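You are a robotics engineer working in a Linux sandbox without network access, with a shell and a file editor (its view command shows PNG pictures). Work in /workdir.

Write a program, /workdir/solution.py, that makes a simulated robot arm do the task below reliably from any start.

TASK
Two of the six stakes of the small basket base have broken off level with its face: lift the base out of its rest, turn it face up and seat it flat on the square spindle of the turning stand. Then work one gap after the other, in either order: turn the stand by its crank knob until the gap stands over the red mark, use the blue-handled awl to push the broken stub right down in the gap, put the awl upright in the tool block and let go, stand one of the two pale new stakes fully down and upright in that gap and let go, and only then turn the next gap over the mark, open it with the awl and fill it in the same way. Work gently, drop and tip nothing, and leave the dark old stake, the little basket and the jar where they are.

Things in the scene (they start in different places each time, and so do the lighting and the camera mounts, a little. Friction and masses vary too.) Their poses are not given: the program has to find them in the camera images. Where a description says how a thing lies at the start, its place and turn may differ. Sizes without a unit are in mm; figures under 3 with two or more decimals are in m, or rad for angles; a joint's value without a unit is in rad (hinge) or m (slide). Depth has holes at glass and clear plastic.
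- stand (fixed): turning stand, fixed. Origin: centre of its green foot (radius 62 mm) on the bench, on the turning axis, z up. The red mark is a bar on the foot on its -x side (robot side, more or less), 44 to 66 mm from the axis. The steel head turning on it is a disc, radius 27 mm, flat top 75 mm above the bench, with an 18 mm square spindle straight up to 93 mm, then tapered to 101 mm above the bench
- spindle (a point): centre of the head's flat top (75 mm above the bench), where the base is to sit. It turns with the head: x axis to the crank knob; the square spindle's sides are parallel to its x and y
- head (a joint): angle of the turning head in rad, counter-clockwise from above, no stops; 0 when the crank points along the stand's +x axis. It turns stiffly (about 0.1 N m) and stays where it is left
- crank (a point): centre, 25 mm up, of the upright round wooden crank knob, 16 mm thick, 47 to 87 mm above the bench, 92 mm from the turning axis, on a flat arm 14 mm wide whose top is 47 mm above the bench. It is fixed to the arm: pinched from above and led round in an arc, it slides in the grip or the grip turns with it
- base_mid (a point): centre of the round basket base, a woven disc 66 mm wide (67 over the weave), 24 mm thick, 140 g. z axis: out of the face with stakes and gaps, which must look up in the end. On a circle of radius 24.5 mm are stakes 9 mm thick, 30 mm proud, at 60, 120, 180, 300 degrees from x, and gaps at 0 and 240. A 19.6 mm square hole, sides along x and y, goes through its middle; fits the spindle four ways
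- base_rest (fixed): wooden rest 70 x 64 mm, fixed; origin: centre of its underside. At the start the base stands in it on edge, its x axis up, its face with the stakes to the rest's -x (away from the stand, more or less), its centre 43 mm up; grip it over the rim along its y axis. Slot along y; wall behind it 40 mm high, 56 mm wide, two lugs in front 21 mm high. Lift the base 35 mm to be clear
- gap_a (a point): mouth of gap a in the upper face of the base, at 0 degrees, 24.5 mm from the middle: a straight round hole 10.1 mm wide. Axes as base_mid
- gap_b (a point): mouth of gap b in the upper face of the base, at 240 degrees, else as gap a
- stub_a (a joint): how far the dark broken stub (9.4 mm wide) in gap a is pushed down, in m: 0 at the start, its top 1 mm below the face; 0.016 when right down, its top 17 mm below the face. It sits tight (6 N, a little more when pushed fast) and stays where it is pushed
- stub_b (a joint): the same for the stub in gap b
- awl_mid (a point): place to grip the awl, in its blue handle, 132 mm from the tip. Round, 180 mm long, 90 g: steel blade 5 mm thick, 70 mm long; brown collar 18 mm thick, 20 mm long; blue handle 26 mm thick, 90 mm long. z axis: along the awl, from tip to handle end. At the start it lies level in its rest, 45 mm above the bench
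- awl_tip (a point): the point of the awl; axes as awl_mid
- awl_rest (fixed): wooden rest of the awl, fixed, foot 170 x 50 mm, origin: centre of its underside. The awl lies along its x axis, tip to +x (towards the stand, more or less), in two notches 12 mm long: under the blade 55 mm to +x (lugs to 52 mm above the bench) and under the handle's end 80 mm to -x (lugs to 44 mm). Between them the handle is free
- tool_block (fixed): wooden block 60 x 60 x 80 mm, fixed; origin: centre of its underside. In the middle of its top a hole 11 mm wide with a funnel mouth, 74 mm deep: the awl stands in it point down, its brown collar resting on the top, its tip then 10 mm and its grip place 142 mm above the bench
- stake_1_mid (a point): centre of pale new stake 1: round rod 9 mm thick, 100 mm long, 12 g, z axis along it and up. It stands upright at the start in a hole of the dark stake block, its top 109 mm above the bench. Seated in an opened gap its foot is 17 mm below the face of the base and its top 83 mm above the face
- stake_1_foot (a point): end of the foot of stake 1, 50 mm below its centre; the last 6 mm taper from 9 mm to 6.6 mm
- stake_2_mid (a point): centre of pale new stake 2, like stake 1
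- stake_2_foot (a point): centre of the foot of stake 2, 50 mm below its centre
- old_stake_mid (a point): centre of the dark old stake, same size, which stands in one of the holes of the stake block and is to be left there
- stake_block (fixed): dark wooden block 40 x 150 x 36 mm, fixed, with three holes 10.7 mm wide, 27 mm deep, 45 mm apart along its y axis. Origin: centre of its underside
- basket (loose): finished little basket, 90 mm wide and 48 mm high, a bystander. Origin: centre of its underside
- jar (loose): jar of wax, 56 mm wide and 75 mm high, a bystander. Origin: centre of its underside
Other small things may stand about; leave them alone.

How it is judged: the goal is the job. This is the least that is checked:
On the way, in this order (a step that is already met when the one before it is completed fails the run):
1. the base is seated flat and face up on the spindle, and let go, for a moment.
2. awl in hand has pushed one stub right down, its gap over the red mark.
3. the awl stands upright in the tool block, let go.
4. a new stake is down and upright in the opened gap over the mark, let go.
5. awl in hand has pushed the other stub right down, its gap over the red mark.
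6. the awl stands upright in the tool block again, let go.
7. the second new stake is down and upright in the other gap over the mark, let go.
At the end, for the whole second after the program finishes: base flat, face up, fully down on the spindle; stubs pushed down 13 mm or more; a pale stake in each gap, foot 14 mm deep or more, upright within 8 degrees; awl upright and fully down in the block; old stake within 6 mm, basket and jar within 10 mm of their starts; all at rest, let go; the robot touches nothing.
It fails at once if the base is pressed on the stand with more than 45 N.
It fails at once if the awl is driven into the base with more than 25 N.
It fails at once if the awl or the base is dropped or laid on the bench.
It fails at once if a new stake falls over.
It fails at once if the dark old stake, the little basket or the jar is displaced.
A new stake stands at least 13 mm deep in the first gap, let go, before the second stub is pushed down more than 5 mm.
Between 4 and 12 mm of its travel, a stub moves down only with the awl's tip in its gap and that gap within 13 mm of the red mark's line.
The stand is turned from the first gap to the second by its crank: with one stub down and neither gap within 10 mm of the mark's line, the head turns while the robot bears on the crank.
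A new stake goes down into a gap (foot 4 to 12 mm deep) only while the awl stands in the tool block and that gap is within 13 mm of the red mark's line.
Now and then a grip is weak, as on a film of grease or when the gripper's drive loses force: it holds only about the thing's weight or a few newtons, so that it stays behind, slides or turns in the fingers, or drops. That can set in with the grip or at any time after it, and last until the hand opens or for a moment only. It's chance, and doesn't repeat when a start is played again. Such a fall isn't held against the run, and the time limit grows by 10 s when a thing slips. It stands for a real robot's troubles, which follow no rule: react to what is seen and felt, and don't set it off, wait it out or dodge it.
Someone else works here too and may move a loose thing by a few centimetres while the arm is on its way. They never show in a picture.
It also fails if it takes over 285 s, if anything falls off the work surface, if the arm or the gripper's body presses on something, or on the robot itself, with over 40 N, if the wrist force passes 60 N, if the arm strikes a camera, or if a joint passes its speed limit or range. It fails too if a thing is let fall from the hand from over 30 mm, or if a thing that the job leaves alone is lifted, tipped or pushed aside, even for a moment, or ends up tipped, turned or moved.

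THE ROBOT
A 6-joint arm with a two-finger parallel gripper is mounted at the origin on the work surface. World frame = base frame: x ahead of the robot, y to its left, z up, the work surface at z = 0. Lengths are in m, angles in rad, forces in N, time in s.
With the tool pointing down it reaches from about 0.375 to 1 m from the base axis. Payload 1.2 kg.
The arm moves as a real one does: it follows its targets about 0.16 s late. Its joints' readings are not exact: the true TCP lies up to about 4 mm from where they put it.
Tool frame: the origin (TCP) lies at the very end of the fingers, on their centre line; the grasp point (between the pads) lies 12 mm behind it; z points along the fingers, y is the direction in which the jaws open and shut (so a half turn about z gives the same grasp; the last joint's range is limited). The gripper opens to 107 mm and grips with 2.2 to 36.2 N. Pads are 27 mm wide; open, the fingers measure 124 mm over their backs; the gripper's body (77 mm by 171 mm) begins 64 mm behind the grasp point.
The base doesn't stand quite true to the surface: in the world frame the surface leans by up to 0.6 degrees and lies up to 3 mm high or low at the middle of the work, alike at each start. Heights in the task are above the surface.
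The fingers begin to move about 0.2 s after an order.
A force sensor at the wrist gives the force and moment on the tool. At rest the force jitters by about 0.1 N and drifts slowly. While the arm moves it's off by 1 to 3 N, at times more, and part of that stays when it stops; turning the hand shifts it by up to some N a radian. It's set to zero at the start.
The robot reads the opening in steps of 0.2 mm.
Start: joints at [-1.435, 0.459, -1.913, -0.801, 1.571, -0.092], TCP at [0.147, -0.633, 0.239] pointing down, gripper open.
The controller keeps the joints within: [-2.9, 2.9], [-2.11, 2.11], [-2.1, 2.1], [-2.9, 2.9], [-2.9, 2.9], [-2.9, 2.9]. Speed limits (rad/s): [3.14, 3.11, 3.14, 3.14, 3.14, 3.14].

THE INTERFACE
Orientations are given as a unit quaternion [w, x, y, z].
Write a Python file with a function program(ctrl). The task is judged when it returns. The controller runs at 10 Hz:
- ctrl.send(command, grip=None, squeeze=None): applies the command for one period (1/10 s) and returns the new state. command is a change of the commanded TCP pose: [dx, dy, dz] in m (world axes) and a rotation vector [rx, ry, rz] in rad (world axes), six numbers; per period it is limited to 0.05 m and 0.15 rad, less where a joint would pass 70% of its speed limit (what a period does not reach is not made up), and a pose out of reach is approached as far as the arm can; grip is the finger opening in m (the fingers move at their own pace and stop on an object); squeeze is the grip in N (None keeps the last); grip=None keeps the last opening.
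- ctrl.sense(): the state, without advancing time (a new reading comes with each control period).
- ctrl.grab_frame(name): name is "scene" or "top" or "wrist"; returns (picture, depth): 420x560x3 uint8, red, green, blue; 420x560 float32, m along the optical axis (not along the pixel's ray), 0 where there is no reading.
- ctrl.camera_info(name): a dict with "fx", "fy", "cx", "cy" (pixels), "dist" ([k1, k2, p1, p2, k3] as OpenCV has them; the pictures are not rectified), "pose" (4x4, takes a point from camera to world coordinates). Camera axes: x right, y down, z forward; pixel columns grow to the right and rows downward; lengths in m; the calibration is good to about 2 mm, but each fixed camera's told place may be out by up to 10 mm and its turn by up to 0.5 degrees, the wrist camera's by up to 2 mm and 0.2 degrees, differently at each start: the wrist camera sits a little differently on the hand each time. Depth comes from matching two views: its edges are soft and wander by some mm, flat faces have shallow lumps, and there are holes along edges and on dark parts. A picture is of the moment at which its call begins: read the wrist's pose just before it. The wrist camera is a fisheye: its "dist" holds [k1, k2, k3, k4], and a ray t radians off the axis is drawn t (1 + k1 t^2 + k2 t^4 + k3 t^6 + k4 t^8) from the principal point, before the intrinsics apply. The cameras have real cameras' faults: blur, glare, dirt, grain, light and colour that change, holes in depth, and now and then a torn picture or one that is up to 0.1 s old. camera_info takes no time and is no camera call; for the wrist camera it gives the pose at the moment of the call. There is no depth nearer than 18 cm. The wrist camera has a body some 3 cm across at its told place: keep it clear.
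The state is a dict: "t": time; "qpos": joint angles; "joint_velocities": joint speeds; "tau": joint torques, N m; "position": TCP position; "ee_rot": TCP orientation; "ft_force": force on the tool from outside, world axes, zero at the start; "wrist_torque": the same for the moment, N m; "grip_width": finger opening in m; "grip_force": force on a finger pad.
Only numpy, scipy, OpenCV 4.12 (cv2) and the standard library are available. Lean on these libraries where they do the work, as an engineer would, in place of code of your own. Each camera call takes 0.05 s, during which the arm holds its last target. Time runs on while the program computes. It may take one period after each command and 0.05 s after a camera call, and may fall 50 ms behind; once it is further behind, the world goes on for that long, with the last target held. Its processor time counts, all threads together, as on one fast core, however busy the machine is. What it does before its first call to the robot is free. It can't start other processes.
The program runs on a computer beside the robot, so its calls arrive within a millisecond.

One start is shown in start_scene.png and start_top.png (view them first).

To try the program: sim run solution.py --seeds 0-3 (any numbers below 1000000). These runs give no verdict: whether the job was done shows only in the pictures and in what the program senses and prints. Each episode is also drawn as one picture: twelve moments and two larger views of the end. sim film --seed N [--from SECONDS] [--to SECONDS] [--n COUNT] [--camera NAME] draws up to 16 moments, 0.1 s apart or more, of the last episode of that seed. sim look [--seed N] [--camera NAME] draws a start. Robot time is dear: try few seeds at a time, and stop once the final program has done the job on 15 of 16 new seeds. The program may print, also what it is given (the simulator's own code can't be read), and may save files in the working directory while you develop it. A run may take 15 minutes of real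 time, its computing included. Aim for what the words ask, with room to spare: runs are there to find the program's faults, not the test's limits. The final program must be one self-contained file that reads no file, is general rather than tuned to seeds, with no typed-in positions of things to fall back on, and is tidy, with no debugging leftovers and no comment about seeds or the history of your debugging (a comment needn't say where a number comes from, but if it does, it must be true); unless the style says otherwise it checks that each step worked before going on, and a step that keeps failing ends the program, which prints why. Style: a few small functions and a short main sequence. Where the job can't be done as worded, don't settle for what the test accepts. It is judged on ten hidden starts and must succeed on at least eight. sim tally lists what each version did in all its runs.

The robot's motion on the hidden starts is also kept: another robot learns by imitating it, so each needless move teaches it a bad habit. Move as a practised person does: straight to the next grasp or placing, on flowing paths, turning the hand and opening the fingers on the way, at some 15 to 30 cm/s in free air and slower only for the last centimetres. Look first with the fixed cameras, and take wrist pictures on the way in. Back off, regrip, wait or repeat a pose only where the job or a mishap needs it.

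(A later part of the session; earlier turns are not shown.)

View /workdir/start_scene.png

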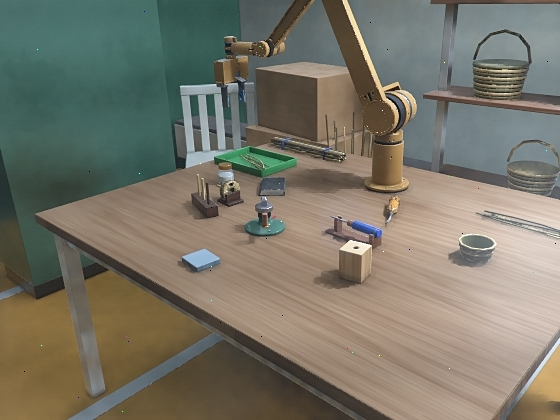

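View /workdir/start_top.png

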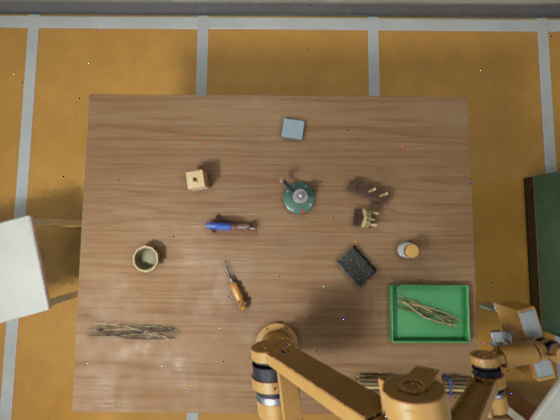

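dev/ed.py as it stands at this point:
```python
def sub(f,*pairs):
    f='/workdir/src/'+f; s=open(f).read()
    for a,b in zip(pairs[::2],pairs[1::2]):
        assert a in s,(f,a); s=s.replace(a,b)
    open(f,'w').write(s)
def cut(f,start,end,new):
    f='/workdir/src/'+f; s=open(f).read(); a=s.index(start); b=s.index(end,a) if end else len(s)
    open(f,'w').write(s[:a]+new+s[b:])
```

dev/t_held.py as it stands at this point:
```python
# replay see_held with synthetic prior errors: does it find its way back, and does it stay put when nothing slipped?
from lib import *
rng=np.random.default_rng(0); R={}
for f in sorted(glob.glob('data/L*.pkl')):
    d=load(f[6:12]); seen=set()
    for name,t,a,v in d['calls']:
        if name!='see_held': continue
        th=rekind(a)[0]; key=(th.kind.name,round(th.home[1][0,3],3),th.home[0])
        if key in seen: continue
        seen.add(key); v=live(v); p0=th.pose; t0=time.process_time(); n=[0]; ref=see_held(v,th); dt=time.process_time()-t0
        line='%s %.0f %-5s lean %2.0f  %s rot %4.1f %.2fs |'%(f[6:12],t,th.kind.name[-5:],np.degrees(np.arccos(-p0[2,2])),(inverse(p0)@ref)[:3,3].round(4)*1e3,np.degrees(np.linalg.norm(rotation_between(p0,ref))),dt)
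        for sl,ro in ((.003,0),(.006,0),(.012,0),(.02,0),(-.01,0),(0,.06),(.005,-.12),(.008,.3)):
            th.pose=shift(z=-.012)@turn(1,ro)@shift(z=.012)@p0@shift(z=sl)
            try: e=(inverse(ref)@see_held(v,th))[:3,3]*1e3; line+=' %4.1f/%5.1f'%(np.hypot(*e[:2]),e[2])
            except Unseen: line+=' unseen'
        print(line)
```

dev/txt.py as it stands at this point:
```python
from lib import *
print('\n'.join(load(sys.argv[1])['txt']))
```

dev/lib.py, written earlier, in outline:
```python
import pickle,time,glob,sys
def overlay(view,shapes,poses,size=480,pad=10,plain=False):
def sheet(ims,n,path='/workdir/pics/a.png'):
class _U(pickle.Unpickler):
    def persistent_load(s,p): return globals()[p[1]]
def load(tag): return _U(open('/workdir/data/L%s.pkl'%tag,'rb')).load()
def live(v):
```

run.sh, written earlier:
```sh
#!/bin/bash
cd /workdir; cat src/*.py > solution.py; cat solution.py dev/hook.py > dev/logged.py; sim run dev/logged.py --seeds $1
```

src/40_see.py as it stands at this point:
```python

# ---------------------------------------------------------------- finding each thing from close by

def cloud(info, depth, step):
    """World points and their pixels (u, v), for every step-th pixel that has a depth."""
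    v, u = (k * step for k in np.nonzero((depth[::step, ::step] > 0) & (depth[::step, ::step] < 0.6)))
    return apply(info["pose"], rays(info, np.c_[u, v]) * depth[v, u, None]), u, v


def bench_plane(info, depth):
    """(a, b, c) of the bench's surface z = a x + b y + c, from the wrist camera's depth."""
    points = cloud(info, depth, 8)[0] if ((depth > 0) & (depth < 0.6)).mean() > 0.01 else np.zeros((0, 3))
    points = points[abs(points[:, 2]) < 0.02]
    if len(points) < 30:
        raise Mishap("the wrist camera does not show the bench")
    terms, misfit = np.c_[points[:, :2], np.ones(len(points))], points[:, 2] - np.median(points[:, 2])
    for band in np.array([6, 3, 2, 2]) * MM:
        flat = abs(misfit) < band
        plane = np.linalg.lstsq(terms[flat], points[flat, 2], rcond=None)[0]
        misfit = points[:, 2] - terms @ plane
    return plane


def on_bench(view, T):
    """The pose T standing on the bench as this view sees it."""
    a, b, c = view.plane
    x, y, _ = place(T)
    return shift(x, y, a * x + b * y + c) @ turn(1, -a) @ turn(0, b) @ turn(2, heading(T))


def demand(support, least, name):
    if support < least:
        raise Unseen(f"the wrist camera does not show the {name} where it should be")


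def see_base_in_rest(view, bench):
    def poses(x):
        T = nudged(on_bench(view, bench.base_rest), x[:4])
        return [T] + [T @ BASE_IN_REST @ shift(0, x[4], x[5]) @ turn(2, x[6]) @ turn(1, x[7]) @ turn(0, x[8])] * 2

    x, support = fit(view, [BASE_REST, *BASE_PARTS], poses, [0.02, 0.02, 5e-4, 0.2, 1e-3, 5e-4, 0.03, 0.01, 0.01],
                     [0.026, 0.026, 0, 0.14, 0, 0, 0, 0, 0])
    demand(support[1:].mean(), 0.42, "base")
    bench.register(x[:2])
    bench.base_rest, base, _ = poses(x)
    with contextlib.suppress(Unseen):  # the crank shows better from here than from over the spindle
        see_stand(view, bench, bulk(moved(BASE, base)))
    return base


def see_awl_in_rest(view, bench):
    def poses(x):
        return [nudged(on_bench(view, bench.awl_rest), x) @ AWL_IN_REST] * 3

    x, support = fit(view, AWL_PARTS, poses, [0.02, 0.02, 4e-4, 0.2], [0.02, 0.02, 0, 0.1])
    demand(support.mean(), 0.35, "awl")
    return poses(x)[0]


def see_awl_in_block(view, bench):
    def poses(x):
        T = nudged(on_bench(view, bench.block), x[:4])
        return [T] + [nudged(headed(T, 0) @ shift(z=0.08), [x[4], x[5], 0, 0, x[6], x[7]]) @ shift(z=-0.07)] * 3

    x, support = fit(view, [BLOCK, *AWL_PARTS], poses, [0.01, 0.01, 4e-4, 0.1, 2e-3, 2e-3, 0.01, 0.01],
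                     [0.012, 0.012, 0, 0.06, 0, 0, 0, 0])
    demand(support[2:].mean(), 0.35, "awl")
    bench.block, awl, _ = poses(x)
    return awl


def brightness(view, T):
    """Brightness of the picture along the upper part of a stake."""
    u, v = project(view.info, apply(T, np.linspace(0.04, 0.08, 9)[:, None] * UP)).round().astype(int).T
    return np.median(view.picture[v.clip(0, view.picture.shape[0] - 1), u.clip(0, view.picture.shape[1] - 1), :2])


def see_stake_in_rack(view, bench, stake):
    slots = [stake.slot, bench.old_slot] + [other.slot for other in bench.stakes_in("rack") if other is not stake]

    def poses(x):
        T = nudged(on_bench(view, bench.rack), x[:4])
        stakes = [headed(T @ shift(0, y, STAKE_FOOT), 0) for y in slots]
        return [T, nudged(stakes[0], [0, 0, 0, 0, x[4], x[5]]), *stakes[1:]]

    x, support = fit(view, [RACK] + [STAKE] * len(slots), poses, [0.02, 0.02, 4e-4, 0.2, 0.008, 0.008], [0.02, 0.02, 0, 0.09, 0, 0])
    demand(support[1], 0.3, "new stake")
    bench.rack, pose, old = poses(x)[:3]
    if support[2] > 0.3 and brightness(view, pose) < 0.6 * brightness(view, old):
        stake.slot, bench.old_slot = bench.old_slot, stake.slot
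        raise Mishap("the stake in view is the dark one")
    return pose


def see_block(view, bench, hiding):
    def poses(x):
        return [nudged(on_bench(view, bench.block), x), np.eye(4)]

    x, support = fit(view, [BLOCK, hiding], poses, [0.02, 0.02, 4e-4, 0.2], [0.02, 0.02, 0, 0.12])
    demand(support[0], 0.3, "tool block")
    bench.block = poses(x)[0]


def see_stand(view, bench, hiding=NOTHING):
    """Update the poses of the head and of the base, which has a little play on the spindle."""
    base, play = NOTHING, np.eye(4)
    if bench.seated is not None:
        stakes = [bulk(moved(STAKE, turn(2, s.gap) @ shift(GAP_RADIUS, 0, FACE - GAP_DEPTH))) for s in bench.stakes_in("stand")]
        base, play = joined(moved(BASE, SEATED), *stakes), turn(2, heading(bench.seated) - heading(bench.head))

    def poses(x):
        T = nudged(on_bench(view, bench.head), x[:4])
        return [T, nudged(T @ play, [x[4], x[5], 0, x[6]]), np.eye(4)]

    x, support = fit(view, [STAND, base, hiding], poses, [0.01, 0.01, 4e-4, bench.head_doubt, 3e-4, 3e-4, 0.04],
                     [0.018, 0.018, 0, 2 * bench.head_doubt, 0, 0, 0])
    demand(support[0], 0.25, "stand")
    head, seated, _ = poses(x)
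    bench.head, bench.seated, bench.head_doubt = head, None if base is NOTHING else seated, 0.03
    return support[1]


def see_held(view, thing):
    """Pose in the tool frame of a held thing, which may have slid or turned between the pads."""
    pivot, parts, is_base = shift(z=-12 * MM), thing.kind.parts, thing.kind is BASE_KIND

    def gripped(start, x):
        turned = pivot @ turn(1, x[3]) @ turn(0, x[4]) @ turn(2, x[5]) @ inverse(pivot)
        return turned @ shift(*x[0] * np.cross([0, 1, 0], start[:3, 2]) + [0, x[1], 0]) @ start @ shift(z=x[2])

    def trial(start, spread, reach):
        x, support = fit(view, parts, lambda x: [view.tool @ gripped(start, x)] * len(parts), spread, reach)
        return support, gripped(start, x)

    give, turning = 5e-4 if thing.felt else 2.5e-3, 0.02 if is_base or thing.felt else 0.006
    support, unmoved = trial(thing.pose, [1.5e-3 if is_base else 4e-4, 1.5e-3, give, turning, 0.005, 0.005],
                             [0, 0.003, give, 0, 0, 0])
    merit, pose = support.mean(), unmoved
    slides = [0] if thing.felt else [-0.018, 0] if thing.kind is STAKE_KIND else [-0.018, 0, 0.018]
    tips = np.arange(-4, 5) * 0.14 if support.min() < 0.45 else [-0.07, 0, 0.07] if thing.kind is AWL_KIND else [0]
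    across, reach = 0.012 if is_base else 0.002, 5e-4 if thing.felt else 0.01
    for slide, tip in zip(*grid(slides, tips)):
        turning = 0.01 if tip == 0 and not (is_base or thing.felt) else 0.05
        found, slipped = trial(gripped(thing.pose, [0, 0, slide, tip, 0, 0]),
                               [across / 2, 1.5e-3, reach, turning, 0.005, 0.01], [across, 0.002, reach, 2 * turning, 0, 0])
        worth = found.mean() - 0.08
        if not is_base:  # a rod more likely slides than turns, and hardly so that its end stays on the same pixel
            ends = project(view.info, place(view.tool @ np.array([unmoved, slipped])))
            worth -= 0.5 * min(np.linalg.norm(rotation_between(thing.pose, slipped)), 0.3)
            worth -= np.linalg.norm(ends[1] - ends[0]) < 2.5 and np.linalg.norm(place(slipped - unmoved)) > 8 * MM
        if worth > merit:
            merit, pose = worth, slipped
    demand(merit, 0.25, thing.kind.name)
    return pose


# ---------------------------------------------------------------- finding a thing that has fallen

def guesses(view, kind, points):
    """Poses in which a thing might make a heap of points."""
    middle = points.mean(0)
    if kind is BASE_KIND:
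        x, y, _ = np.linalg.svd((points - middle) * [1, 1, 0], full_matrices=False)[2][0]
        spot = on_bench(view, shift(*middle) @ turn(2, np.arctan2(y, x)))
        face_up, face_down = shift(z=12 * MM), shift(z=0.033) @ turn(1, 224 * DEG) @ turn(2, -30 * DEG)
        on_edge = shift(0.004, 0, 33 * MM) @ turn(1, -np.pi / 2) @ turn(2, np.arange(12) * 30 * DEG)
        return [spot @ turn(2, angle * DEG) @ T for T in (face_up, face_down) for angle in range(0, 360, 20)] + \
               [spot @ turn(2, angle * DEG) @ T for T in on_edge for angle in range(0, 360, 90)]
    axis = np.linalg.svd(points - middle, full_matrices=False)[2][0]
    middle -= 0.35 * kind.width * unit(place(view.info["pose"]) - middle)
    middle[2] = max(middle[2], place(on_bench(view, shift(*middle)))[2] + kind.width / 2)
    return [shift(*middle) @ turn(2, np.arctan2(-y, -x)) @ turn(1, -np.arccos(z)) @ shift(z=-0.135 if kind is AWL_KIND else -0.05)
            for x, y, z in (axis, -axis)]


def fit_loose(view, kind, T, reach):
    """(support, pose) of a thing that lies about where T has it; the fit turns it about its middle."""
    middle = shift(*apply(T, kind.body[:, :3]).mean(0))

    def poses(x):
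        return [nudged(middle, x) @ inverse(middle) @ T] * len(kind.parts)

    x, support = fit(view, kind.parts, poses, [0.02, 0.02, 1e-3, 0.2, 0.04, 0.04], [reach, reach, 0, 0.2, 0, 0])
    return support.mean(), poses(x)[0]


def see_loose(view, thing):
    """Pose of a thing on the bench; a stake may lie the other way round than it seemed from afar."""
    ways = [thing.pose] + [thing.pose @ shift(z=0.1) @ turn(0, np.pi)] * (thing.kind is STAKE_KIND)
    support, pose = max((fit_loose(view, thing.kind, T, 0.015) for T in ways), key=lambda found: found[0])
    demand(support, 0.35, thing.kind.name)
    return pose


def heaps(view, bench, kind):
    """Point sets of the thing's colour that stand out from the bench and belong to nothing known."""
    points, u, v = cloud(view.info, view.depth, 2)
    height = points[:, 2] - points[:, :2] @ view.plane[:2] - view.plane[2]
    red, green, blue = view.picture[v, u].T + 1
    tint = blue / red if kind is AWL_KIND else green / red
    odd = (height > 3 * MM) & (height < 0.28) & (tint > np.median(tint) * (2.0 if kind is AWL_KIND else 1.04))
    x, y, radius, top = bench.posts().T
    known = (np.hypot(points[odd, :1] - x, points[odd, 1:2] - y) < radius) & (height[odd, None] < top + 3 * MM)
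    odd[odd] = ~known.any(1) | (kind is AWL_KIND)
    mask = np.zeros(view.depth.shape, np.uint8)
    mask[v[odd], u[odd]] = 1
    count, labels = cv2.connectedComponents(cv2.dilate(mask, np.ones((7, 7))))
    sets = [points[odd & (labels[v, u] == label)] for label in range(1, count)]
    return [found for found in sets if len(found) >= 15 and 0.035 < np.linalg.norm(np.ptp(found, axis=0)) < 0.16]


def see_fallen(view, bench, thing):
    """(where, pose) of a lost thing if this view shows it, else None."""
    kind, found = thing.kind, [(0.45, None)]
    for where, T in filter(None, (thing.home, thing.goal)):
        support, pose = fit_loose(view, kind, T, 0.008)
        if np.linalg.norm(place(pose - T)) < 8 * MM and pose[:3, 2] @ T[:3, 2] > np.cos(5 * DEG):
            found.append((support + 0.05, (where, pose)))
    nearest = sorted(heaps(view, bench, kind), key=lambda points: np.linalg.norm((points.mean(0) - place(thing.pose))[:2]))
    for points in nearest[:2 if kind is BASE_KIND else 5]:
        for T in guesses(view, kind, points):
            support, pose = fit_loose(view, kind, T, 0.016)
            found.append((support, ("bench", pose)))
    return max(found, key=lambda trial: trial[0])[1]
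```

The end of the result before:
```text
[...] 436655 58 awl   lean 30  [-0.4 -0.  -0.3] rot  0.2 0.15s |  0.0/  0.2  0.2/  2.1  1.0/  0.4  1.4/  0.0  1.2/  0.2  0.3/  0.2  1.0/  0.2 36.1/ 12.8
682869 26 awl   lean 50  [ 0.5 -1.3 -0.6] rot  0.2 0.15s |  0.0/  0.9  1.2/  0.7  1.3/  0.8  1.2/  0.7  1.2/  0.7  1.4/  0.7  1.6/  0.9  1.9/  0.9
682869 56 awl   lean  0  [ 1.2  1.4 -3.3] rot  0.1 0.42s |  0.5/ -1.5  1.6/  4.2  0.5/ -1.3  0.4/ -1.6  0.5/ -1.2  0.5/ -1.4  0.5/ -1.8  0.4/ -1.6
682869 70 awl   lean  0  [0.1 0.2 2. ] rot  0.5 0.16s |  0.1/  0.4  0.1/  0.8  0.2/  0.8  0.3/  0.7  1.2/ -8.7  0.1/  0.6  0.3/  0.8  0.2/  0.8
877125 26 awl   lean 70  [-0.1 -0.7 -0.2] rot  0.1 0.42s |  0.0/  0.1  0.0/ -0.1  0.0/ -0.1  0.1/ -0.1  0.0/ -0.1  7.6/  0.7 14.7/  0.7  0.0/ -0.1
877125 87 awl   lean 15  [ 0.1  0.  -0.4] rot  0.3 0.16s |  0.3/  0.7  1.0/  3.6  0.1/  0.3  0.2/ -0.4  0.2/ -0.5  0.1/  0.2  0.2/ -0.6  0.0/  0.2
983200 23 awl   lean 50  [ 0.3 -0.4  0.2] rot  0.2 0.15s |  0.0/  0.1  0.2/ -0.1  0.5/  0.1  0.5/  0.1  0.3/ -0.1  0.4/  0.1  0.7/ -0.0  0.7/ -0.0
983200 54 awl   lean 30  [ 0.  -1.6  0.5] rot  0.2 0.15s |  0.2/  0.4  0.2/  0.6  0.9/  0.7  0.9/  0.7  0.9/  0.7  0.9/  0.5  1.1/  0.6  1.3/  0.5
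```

```bash
cd /workdir/dev && python - <<'E'
from ed import *
cut('40_see.py','        if not is_base:  # a rod more','        if worth > merit','''        if not is_base:  # a rod more likely slides than turns, and hardly does both so that its end stays on one pixel
            turned = np.linalg.norm(rotation_between(thing.pose, slipped))
            ends = project(view.info, place(view.tool @ np.array([unmoved, slipped])))
            worth -= 0.5 * min(turned, 0.3) + (slide != 0 and turned > 0.04 and np.linalg.norm(ends[1] - ends[0]) < 2.5)
''')
sub('40_see.py','''        turned = pivot @ turn(1, x[3]) @ turn(0, x[4]) @ turn(2, x[5]) @ inverse(pivot)
        return turned @''','''        swivel = pivot @ turn(1, x[3]) @ turn(0, x[4]) @ turn(2, x[5]) @ inverse(pivot)
        return swivel @''')
E
cd ..; export OMP_NUM_THREADS=1; python dev/t_held.py 2>&1 | grep -v base | sort -k3,3 -s
```

```text
056923 28 awl   lean 50  [-0.2 -0.2 -0.6] rot  0.1 0.16s |  0.0/  0.1  0.3/ -0.1  0.0/  0.0  0.5/ -0.1  0.6/ -0.1  0.3/ -0.1  0.1/ -0.1  0.5/ -0.1
056923 61 awl   lean 15  [-0.1  0.5  0.1] rot  0.1 0.16s |  0.0/  0.1  0.2/  0.8  0.1/ -0.1  0.2/  0.1  0.0/ -0.1  0.1/ -0.0  0.1/ -0.2  0.0/  0.0
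173386 27 awl   lean 50  [-0.3 -1.8  0.6] rot  0.3 0.16s |  0.2/  0.2  0.4/ -0.3  0.4/ -0.2  0.4/ -0.2  0.4/ -0.3  0.6/ -0.2  0.4/ -0.2  0.7/ -0.2
173386 63 awl   lean 30  [1.4 1.1 0.2] rot  0.1 0.44s |  0.0/  0.2  0.7/  0.2  0.4/  0.4  0.7/  0.2  0.7/  0.2  0.7/  0.2  1.2/  0.0 36.4/ 11.0
224507 23 awl   lean 50  [ 0.4 -1.5 -0.3] rot  0.3 0.15s |  0.0/  0.1  0.2/ -0.1  0.1/  0.1  0.2/  0.1  0.1/ -0.0  0.1/  0.0  0.3/ -0.0  0.1/ -0.0
224507 53 awl   lean  0  [-0.  -1.2  0.2] rot  0.3 0.15s |  0.1/  0.3  0.7/  2.9  0.0/ -0.2  0.0/ -0.1  0.0/ -0.3  0.0/ -0.2  0.0/ -0.5  0.0/ -0.3
405936 25 awl   lean 70  [ 0.3  0.1 -0.6] rot  0.2 0.47s |  0.0/  0.0  0.2/  0.0  0.2/  0.0  0.2/  0.0  0.2/  0.0  0.0/ -0.0  0.7/  0.1  0.7/  0.1
405936 56 awl   lean 30  [-0.6  0.4  0.5] rot  0.3 0.17s |  0.1/  0.1  0.1/  0.2  0.4/  0.2  0.4/  0.3  0.4/  0.2  0.5/  0.2  0.5/  0.1  0.6/  0.1
436655 25 awl   lean 65  [ 0.1 -1.3 -0.3] rot  0.1 0.17s |  0.1/  0.1  0.3/  0.1  0.0/  0.0  0.3/  0.1  0.3/  0.1  7.2/  0.8  0.6/  0.1  0.6/  0.1
436655 58 awl   lean 30  [-0.4 -0.  -0.3] rot  0.2 0.18s |  0.0/  0.2  0.2/  2.1  1.0/  0.4  1.4/  0.0  1.2/  0.2  0.3/  0.2  1.0/  0.2 36.1/ 12.8
682869 26 awl   lean 50  [ 0.5 -1.3 -0.6] rot  0.2 0.18s |  0.0/  0.9  1.2/  0.7  1.3/  0.8  1.2/  0.7  1.2/  0.7  1.4/  0.7  1.6/  0.9  1.9/  0.9
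682869 56 awl   lean  0  [ 1.2  1.4 -3.3] rot  0.1 0.49s |  0.5/ -1.5  0.5/ -1.4  0.5/ -1.3  0.4/ -1.6  0.5/ -1.2  0.5/ -1.4  0.5/ -1.8  0.4/ -1.6
682869 70 awl   lean  0  [0.1 0.2 2. ] rot  0.5 0.19s |  0.1/  0.4  0.1/  0.8  0.2/  0.8  0.3/  0.7  0.2/  0.7  0.1/  0.6  0.3/  0.8  0.2/  0.8
877125 26 awl   lean 70  [-0.1 -0.7 -0.2] rot  0.1 0.49s |  0.0/  0.1  0.0/ -0.1  0.0/ -0.1  0.1/ -0.1  0.0/ -0.1  7.6/  0.7 14.7/  0.7  0.0/ -0.1
877125 87 awl   lean 15  [ 0.1  0.  -0.4] rot  0.3 0.16s |  0.3/  0.7  1.0/  3.6  0.1/  0.3  0.2/ -0.4  0.2/ -0.5  0.1/  0.2  0.2/ -0.6  0.0/  0.2
983200 23 awl   lean 50  [ 0.3 -0.4  0.2] rot  0.2 0.16s |  0.0/  0.1  0.2/ -0.1  0.5/  0.1  0.5/  0.1  0.3/ -0.1  0.4/  0.1  0.7/ -0.0  0.7/ -0.0
983200 54 awl   lean 30  [ 0.  -1.6  0.5] rot  0.2 0.15s |  0.2/  0.4  0.2/  0.6  0.9/  0.7  0.9/  0.7  0.9/  0.7  0.9/  0.5  1.1/  0.6  1.3/  0.5
056923 43 stake lean  0  [-0.3  0.3 -0.5] rot  0.0 0.22s |  0.2/  1.4  0.2/  0.3  0.3/  0.5  0.1/  0.2  0.0/ -0.2  4.2/ 10.4  2.8/ -9.3  0.3/  0.3
056923 77 stake lean  7  [ 0.6  0.5 -0.1] rot  0.1 0.04s |  0.1/  0.4  0.4/  1.7  0.1/  0.1  0.2/  0.3  0.1/ -0.2  3.9/  8.1  3.8/ -8.5  0.2/  0.3
173386 41 stake lean  7  [-0.1  0.3  0.8] rot  0.0 0.03s |  1.2/ -0.1  1.3/ -0.6  1.2/ -0.4  1.3/ -0.3  1.3/ -0.5  6.8/ 13.1  8.9/ 17.8  9.0/ 18.1
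224507 38 stake lean 22  [-1.2 -0.6  0.1] rot  0.0 0.03s |  0.1/  0.3  0.1/ -0.1  0.6/ -0.9  0.5/ -0.8  0.1/ -0.2  4.1/  5.3 11.3/-15.8  0.2/  0.0
224507 68 stake lean 22  [-0.3 -1.5  1.1] rot  0.1 0.03s |  0.2/  0.5  0.5/  1.2  0.5/ -0.6  0.4/ -0.4  0.5/ -0.7  4.6/  6.6 10.6/-14.4  4.7/ -6.2
405936 41 stake lean  7  [-0.  -0.  -0.4] rot  0.0 0.04s |  0.4/  1.4  0.0/  0.0  0.2/ -0.4  0.1/ -0.2  0.2/ -0.5  4.0/  8.5  0.0/ -0.1  4.0/  8.6
405936 73 stake lean  7  [-0.1 -0.1 -0. ] rot  0.0 0.04s |  0.1/  0.5  0.1/  0.2  0.0/ -0.0  0.1/  0.1  0.2/ -9.1  3.9/  8.2  3.4/ -8.2  3.9/  8.3
436655 43 stake lean  7  [-0.1  0.7  0.1] rot  0.1 0.04s |  0.2/  0.3  0.1/ -0.5  0.4/ -1.4  0.3/ -1.1  0.1/ -0.4  4.0/  6.9  4.5/-10.3  0.4/  0.4
436655 74 stake lean  7  [-0.1  0.6 -0.1] rot  0.1 0.04s |  0.2/  0.7  0.6/ -1.4  0.4/ -0.9  0.1/ -0.2  0.3/ -0.6  3.5/  6.9  4.1/ -9.1  3.4/  7.1
682869 42 stake lean  7  [-0.1 -1.4  0.4] rot  0.1 0.04s |  0.1/  0.3  0.2/  0.6  0.4/  0.6  0.3/  0.4  0.2/  0.2  5.1/-10.9 13.1/-27.0  4.7/-10.3
682869 96 stake lean  0  [1.4 0.5 0.9] rot  0.1 0.04s |  0.2/  0.7  0.4/  1.7  0.5/  1.2  0.3/  0.7  0.2/  0.4  4.0/ 10.5  0.4/  0.8  4.0/ 10.7
877125 43 stake lean  8  [-0.  -0.5 -0.5] rot  0.1 0.04s |  0.4/  1.7  0.6/  2.8  0.5/  1.6  0.3/ -0.4  0.4/ -0.7  1.2/ -2.1 11.7/-24.5  0.5/  1.0
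877125 103 stake lean 15  [ 0.  -0.4 -0.3] rot  0.1 0.04s |  0.3/-15.9  0.5/  2.8  8.7/ -0.2  8.8/ -0.1  0.3/ -0.3  4.8/ -8.0  4.2/ -9.1  4.8/ -7.9
983200 38 stake lean 15  [-0.7 -1.2  0.3] rot  0.0 0.03s |  0.1/  0.3  0.4/  1.2  0.0/ -0.1  0.3/  0.2  0.2/ -0.1  3.9/  6.1 13.6/-24.2  3.8/  6.3
983200 69 stake lean  7  [-0.2 -1.6  0.4] rot  0.1 0.03s |  0.1/  0.3  0.5/ -0.1  0.6/  0.1  0.3/  0.5  0.5/ -0.0  5.8/ 11.5 12.2/-22.5  4.1/  8.5
```

```bash
cd /workdir; echo '{"983200":[[3,22,26,"grip",0.04]],"405936":[[4,13,17,"grip",0.02]],"173386":[[1,17,21,"grip",0.08]]}' > dev/inject.json; dev/run.sh 9-11
```

```text
seed 9: ran (44.19 s, 1.39 s of it while the program computed)
  peaks (forces smoothed over 0.04 s; joint_speed as a share of its limit): {'wrist_N': 11.81, 'joint_speed': 0.52}
  printed:
    23.0 open_gap: the awl slipped out of the fingers
    40.8 open_gap: the awl slipped in the fingers, or missed, and the stub is not down
    42.7 Traceback (most recent call last):
      File "/workdir/dev/logged.py", line 1529, in program
        try: _prog(c)
             ~~~~~^^^
      File "/workdir/dev/logged.py", line 1468, in program
        attempt(open_gap, arm, bench, gap)
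        ~~~~~~~^^^^^^^^^^^^^^^^^^^^^^^^^^^
      File "/workdir/dev/logged.py", line 1455, in attempt
        return step(*arguments)
      File "/workdir/dev/logged.py", line 1422, in open_gap
        take_rod(arm, bench, [bench.awl], gap)
        ~~~~~~~~^^^^^^^^^^^^^^^^^^^^^^^^^^^^^^
      File "/workdir/dev/logged.py", line 1394, in take_rod
        take(arm, bench, thing, grip, flipped)
        ~~~~^^^^^^^^^^^^^^^^^^^^^^^^^^^^^^^^^^
      File "/workdir/dev/logged.py", line 1232, in take
        pose = see_thing(view, bench, thing)
      File "/workdir/dev/logged.py", line 1222, in see_thing
        return see_awl_in_block(view, bench)
      File "/workdir/dev/logged.py", line 1486, in g
        try: return f(*a)
                    ~^^^^
      File "/workdir/dev/logged.py", line 716, in see_awl_in_block
        bench.block, awl, _ = poses(x)
        ^^^^^^^^^^^^^^^^^^^
    ValueError: too many values to unpack (expected 3)
    
    [base_in_rest x2] [held x4] base:25.0/24.9(3,13N) [fallen x4] -:3.3/3.1(2,10N) [held x28] [held x10] awl:68.3/68.3(4,13N)
    LOG 983200 weak 12 22.5:0.1N/36.4 22.6:0.0N/39.6 22.7:0.0N/39.8 22.8:0.0N/40.1 22.9:0.0N/27.0 23.0:0.0N/7.3 23.1:0.0N/0.9 23.2:0.0N/0.5
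seed 10: ran (43.45 s, 0.9 s of it while the program computed)
  peaks (forces smoothed over 0.04 s; joint_speed as a share of its limit): {'wrist_N': 15.8, 'joint_speed': 0.45}
  printed:
    40.6 fill_gap: the new stake slipped out of the fingers
    41.9 Stopped: no grasp of the new stake is within reach and clear of other things
    [base_in_rest x2] [held x4] base:26.1/25.9(3,14N) [held x10] awl:17.4/-0.0(1,16N) [held x10] awl:69.6/69.6(3,10N) [fallen x12]
    LOG 405936 weak 11 40.1:0.0N/17.4 40.2:0.0N/19.7 40.4:0.0N/19.9 40.5:0.0N/19.9 40.5:0.0N/7.1 40.6:0.0N/0.9 40.8:0.0N/0.5 40.9:0.0N/0.5
seed 11: ran (63.18 s, 3.62 s of it while the program computed)
  peaks (forces smoothed over 0.04 s; joint_speed as a share of its limit): {'wrist_N': 21.69, 'joint_speed': 0.43}
  printed:
    7.2 seat_base: the base slipped out of the fingers
    61.7 Traceback (most recent call last):
      File "/workdir/dev/logged.py", line 1529, in program
        try: _prog(c)
             ~~~~~^^^
      File "/workdir/dev/logged.py", line 1468, in program
        attempt(open_gap, arm, bench, gap)
        ~~~~~~~^^^^^^^^^^^^^^^^^^^^^^^^^^^
      File "/workdir/dev/logged.py", line 1455, in attempt
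        return step(*arguments)
      File "/workdir/dev/logged.py", line 1422, in open_gap
        take_rod(arm, bench, [bench.awl], gap)
        ~~~~~~~~^^^^^^^^^^^^^^^^^^^^^^^^^^^^^^
      File "/workdir/dev/logged.py", line 1394, in take_rod
        take(arm, bench, thing, grip, flipped)
        ~~~~^^^^^^^^^^^^^^^^^^^^^^^^^^^^^^^^^^
      File "/workdir/dev/logged.py", line 1232, in take
        pose = see_thing(view, bench, thing)
      File "/workdir/dev/logged.py", line 1222, in see_thing
        return see_awl_in_block(view, bench)
      File "/workdir/dev/logged.py", line 1486, in g
        try: return f(*a)
                    ~^^^^
      File "/workdir/dev/logged.py", line 716, in see_awl_in_block
        bench.block, awl, _ = poses(x)
        ^^^^^^^^^^^^^^^^^^^
    ValueError: too many values to unpack (expected 3)
    
    [base_in_rest x2] [fallen x170] -:5.1/4.9(3,13N) [held x4] base:24.7/24.7(8,20N) [held x10] awl:17.0/-0.2(1,15N) [held x10] awl:68.8/68.7(2,11N) [held x3] stake:17.5/17.4(1,13N)
    LOG 173386 weak 12 6.8:0.1N/76.5 6.8:0.0N/79.5 7.0:0.0N/79.9 7.0:0.0N/79.9 7.2:0.0N/67.1 7.2:0.0N/46.9 7.3:0.0N/26.1 7.5:0.0N/6.2
seed 9 drawn, picture: /workdir/pics/film_67_9.png
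seed 10 drawn, picture: /workdir/pics/film_67_10.png
seed 11 drawn, picture: /workdir/pics/film_67_11.png
3 run
```

```bash
cd /workdir; export OMP_NUM_THREADS=1; sed -i 's/bench.block, awl, _ = poses(x)/bench.block, awl = poses(x)[:2]/' src/40_see.py; for t in 983200 405936 173386; do python dev/txt.py $t | sed -n 1,22p; echo; done; cd dev; python - <<'E'
from lib import *
ims=[]
for tag in ('983200','405936','173386'):
    d=load(tag)
    for name,t,a,v in d['calls']:
        if name in('see_fallen','see_loose'): ims.append(cv2.resize(v.picture[...,::-1],(840,630)))
sheet(ims,2)
E
```

View /workdir/pics/a.png

```text
3.8   see_stand [ -5.43  -9.85   0.16 -13.71   0.     0.     0.  ] [0.74 0.   0.  ]
3.8   see_base_in_rest [ -9.83   1.62  -0.03 -79.31   0.41   0.09  -0.92  -1.15  -0.36] [0.44 0.65 0.64]
3.8   see_base_in_rest [ -5.43  -9.85   0.16 -13.71   0.     0.     0.  ] [0.74 0.   0.  ]
8.3   see_held [-0.46  1.87  1.44  6.82  2.71  2.14] [0.74 0.83]
8.3   see_held [-1.07  1.89  1.69  8.74  2.2   7.67] [0.75 0.86]
8.3   see_stand [-6.25  0.59 -0.46 -6.08  0.    0.    0.  ] [0.65 0.   0.  ]
10.9 press base:25.0/24.9(3,13N)
13.6   see_stand [ 3.53 -0.05  0.1  10.64  0.01 -0.1   2.07] [0.6  0.66 0.  ]
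19.0   see_awl_in_rest [ -5.95  -8.37   0.05 -25.86] [0.52 0.64 0.65]
23.0 open_gap: the awl slipped out of the fingers
24.7   see_fallen [ -3.89  -9.39  -0.06 116.03 -12.42   1.94] [0.42 0.45 0.12]
24.7   see_fallen [-0.1   0.99 -0.02 25.42  4.    7.89] [0.84 0.74 0.67]
29.8   see_loose [-2.57 -0.82 -0.09  1.24  4.74 12.46] [0.39 0.78 0.57]
31.3 press -:3.3/3.1(2,10N)
35.0   see_held [-0.03  3.41 -0.19  1.41 -4.29  6.81] [0.2  0.56 0.52]
35.0   see_held [ -0.     2.36  -0.05 155.71  -4.93  23.9 ] [0.6  0.79 0.68]
35.0   see_stand [ -4.8    2.34   0.18 -14.77   0.22  -0.05 -15.22] [0.64 0.85 0.  ]
37.2   see_held [ 0.06 -0.21  0.13 -1.   -1.08  1.92] [0.95 0.72 0.62]
37.2   see_held [  0.19  -0.26   0.12 -70.8   -0.35   3.13] [0.95 0.74 0.65]
37.2   see_block [-7.29 -5.52  0.06 22.07] [0.82 0.  ]
40.4 press awl:68.3/68.3(4,13N)
40.8 open_gap: the awl slipped in the fingers, or missed, and the stub is not down

5.1   see_stand [-3.82 -6.84  0.   -6.3   0.    0.    0.  ] [0.77 0.   0.  ]
5.1   see_base_in_rest [-0.05  1.64 -0.12 42.74  0.34  0.07 -2.36 -6.53 -0.78] [0.56 0.63 0.88]
5.1   see_base_in_rest [-3.82 -6.84  0.   -6.3   0.    0.    0.  ] [0.77 0.   0.  ]
10.3   see_held [ 0.61  0.04 -0.39 17.1   0.39  0.26] [0.87 0.57]
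10.3   see_held [ 0.81  0.14 -0.47 21.64 -0.45  2.34] [0.86 0.6 ]
10.3   see_stand [-1.05  4.29 -0.15 -9.68  0.    0.    0.  ] [0.69 0.   0.  ]
12.9 press base:26.1/25.9(3,14N)
16.1   see_stand [ 2.8  -3.35 -0.09 -3.36  0.09 -0.18 -2.94] [0.78 0.83 0.  ]
21.1   see_awl_in_rest [ -0.01 -10.85   0.07  -7.79] [0.37 0.76 0.73]
25.3   see_held [-0.07 -0.02 -0.62  1.43  0.02 -0.21] [0.83 0.84 0.74]
25.3   see_held [-0.3  -0.03 -0.54  1.62 -0.02 -0.43] [0.84 0.84 0.72]
25.3   see_stand [  0.58  -1.07   0.01 -13.47   0.04  -0.09   3.91] [0.62 0.71 0.  ]
28.9 press awl:17.4/-0.0(1,16N)
31.0   see_held [-0.02 -0.1  -0.13  0.49 -0.24  0.6 ] [0.89 0.87 0.82]
31.0   see_held [-0.15 -0.15 -0.09  0.3  -0.11  0.95] [0.89 0.88 0.84]
31.0   see_block [-1.44 -7.59  0.08  0.75] [0.63 0.  ]
34.2 press awl:69.6/69.6(3,10N)
37.6   see_stake_in_rack [-0.9   0.55 -0.09  5.28 -2.57 -2.53] [0.64 0.83 0.68 0.97]
40.6 fill_gap: the new stake slipped out of the fingers
41.9   see_fallen [ 2.86  8.8  -0.01 -1.17  0.9  -2.11] [0.09 0.4 ]
41.9   see_fallen [ 0.61 -1.71 -0.03 -2.48 -0.33 -1.18] [0.54 0.95]
41.9 Stopped: no grasp of the new stake is within reach and clear of other things

3.8   see_stand [ 2.48 -4.59 -0.02 -5.11  0.    0.    0.  ] [0.77 0.   0.  ]
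3.8   see_base_in_rest [  8.56   6.12  -0.06 -57.68  -0.14  -0.19  -3.81  -3.04  -0.29] [0.53 0.85 0.86]
3.8   see_base_in_rest [ 2.48 -4.59 -0.02 -5.11  0.    0.    0.  ] [0.77 0.   0.  ]
7.2 seat_base: the base slipped out of the fingers
9.1   see_fallen [  5.97  -5.32   0.02 -22.12  -2.38   5.22] [0.27 0.11]
9.1   see_fallen [  -6.41    4.68    0.35 -214.82    2.61    6.19] [0.72 0.81]
15.6   see_loose [ 4.55  3.49  1.33 -4.69  1.2   3.92] [0.75 0.85]
17.2 press -:5.1/4.9(3,13N)
20.2   see_held [-0.46  1.55  0.38 -5.68 -1.52  1.07] [0.75 0.83]
20.2   see_held [  1.2    1.73  -0.55 -33.05  -0.11  -0.99] [0.7  0.78]
20.2   see_stand [-3.99  2.55 -0.15 36.13  0.    0.    0.  ] [0.67 0.   0.  ]
22.7 press base:24.7/24.7(8,20N)
25.9   see_stand [-3.77  0.39 -0.02 -8.29  0.06  0.07  7.66] [0.6  0.83 0.  ]
31.3   see_awl_in_rest [ -0.86  -7.86   0.09 -11.87] [0.8  0.75 0.63]
35.2   see_held [-0.07  1.35 -0.07  2.68 -1.99  2.82] [0.98 0.88 0.74]
35.2   see_held [-0.2   1.29 -0.02  3.15 -0.77  4.44] [0.98 0.9  0.78]
35.2   see_stand [ 1.2   2.72  0.08 -9.27  0.19  0.12 -7.  ] [0.69 0.83 0.  ]
38.5 press awl:17.0/-0.2(1,15N)
40.8   see_held [-0.05  0.09  0.01  1.06  0.35 -0.44] [0.98 0.87 0.77]
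40.8   see_held [ -0.37   0.03 -17.5    3.02   0.16  -0.63] [0.98 0.87 0.82]
40.8   see_block [ -4.07  -6.5    0.1  -91.38] [0.81 0.  ]
43.9 press awl:68.8/68.7(2,11N)
```

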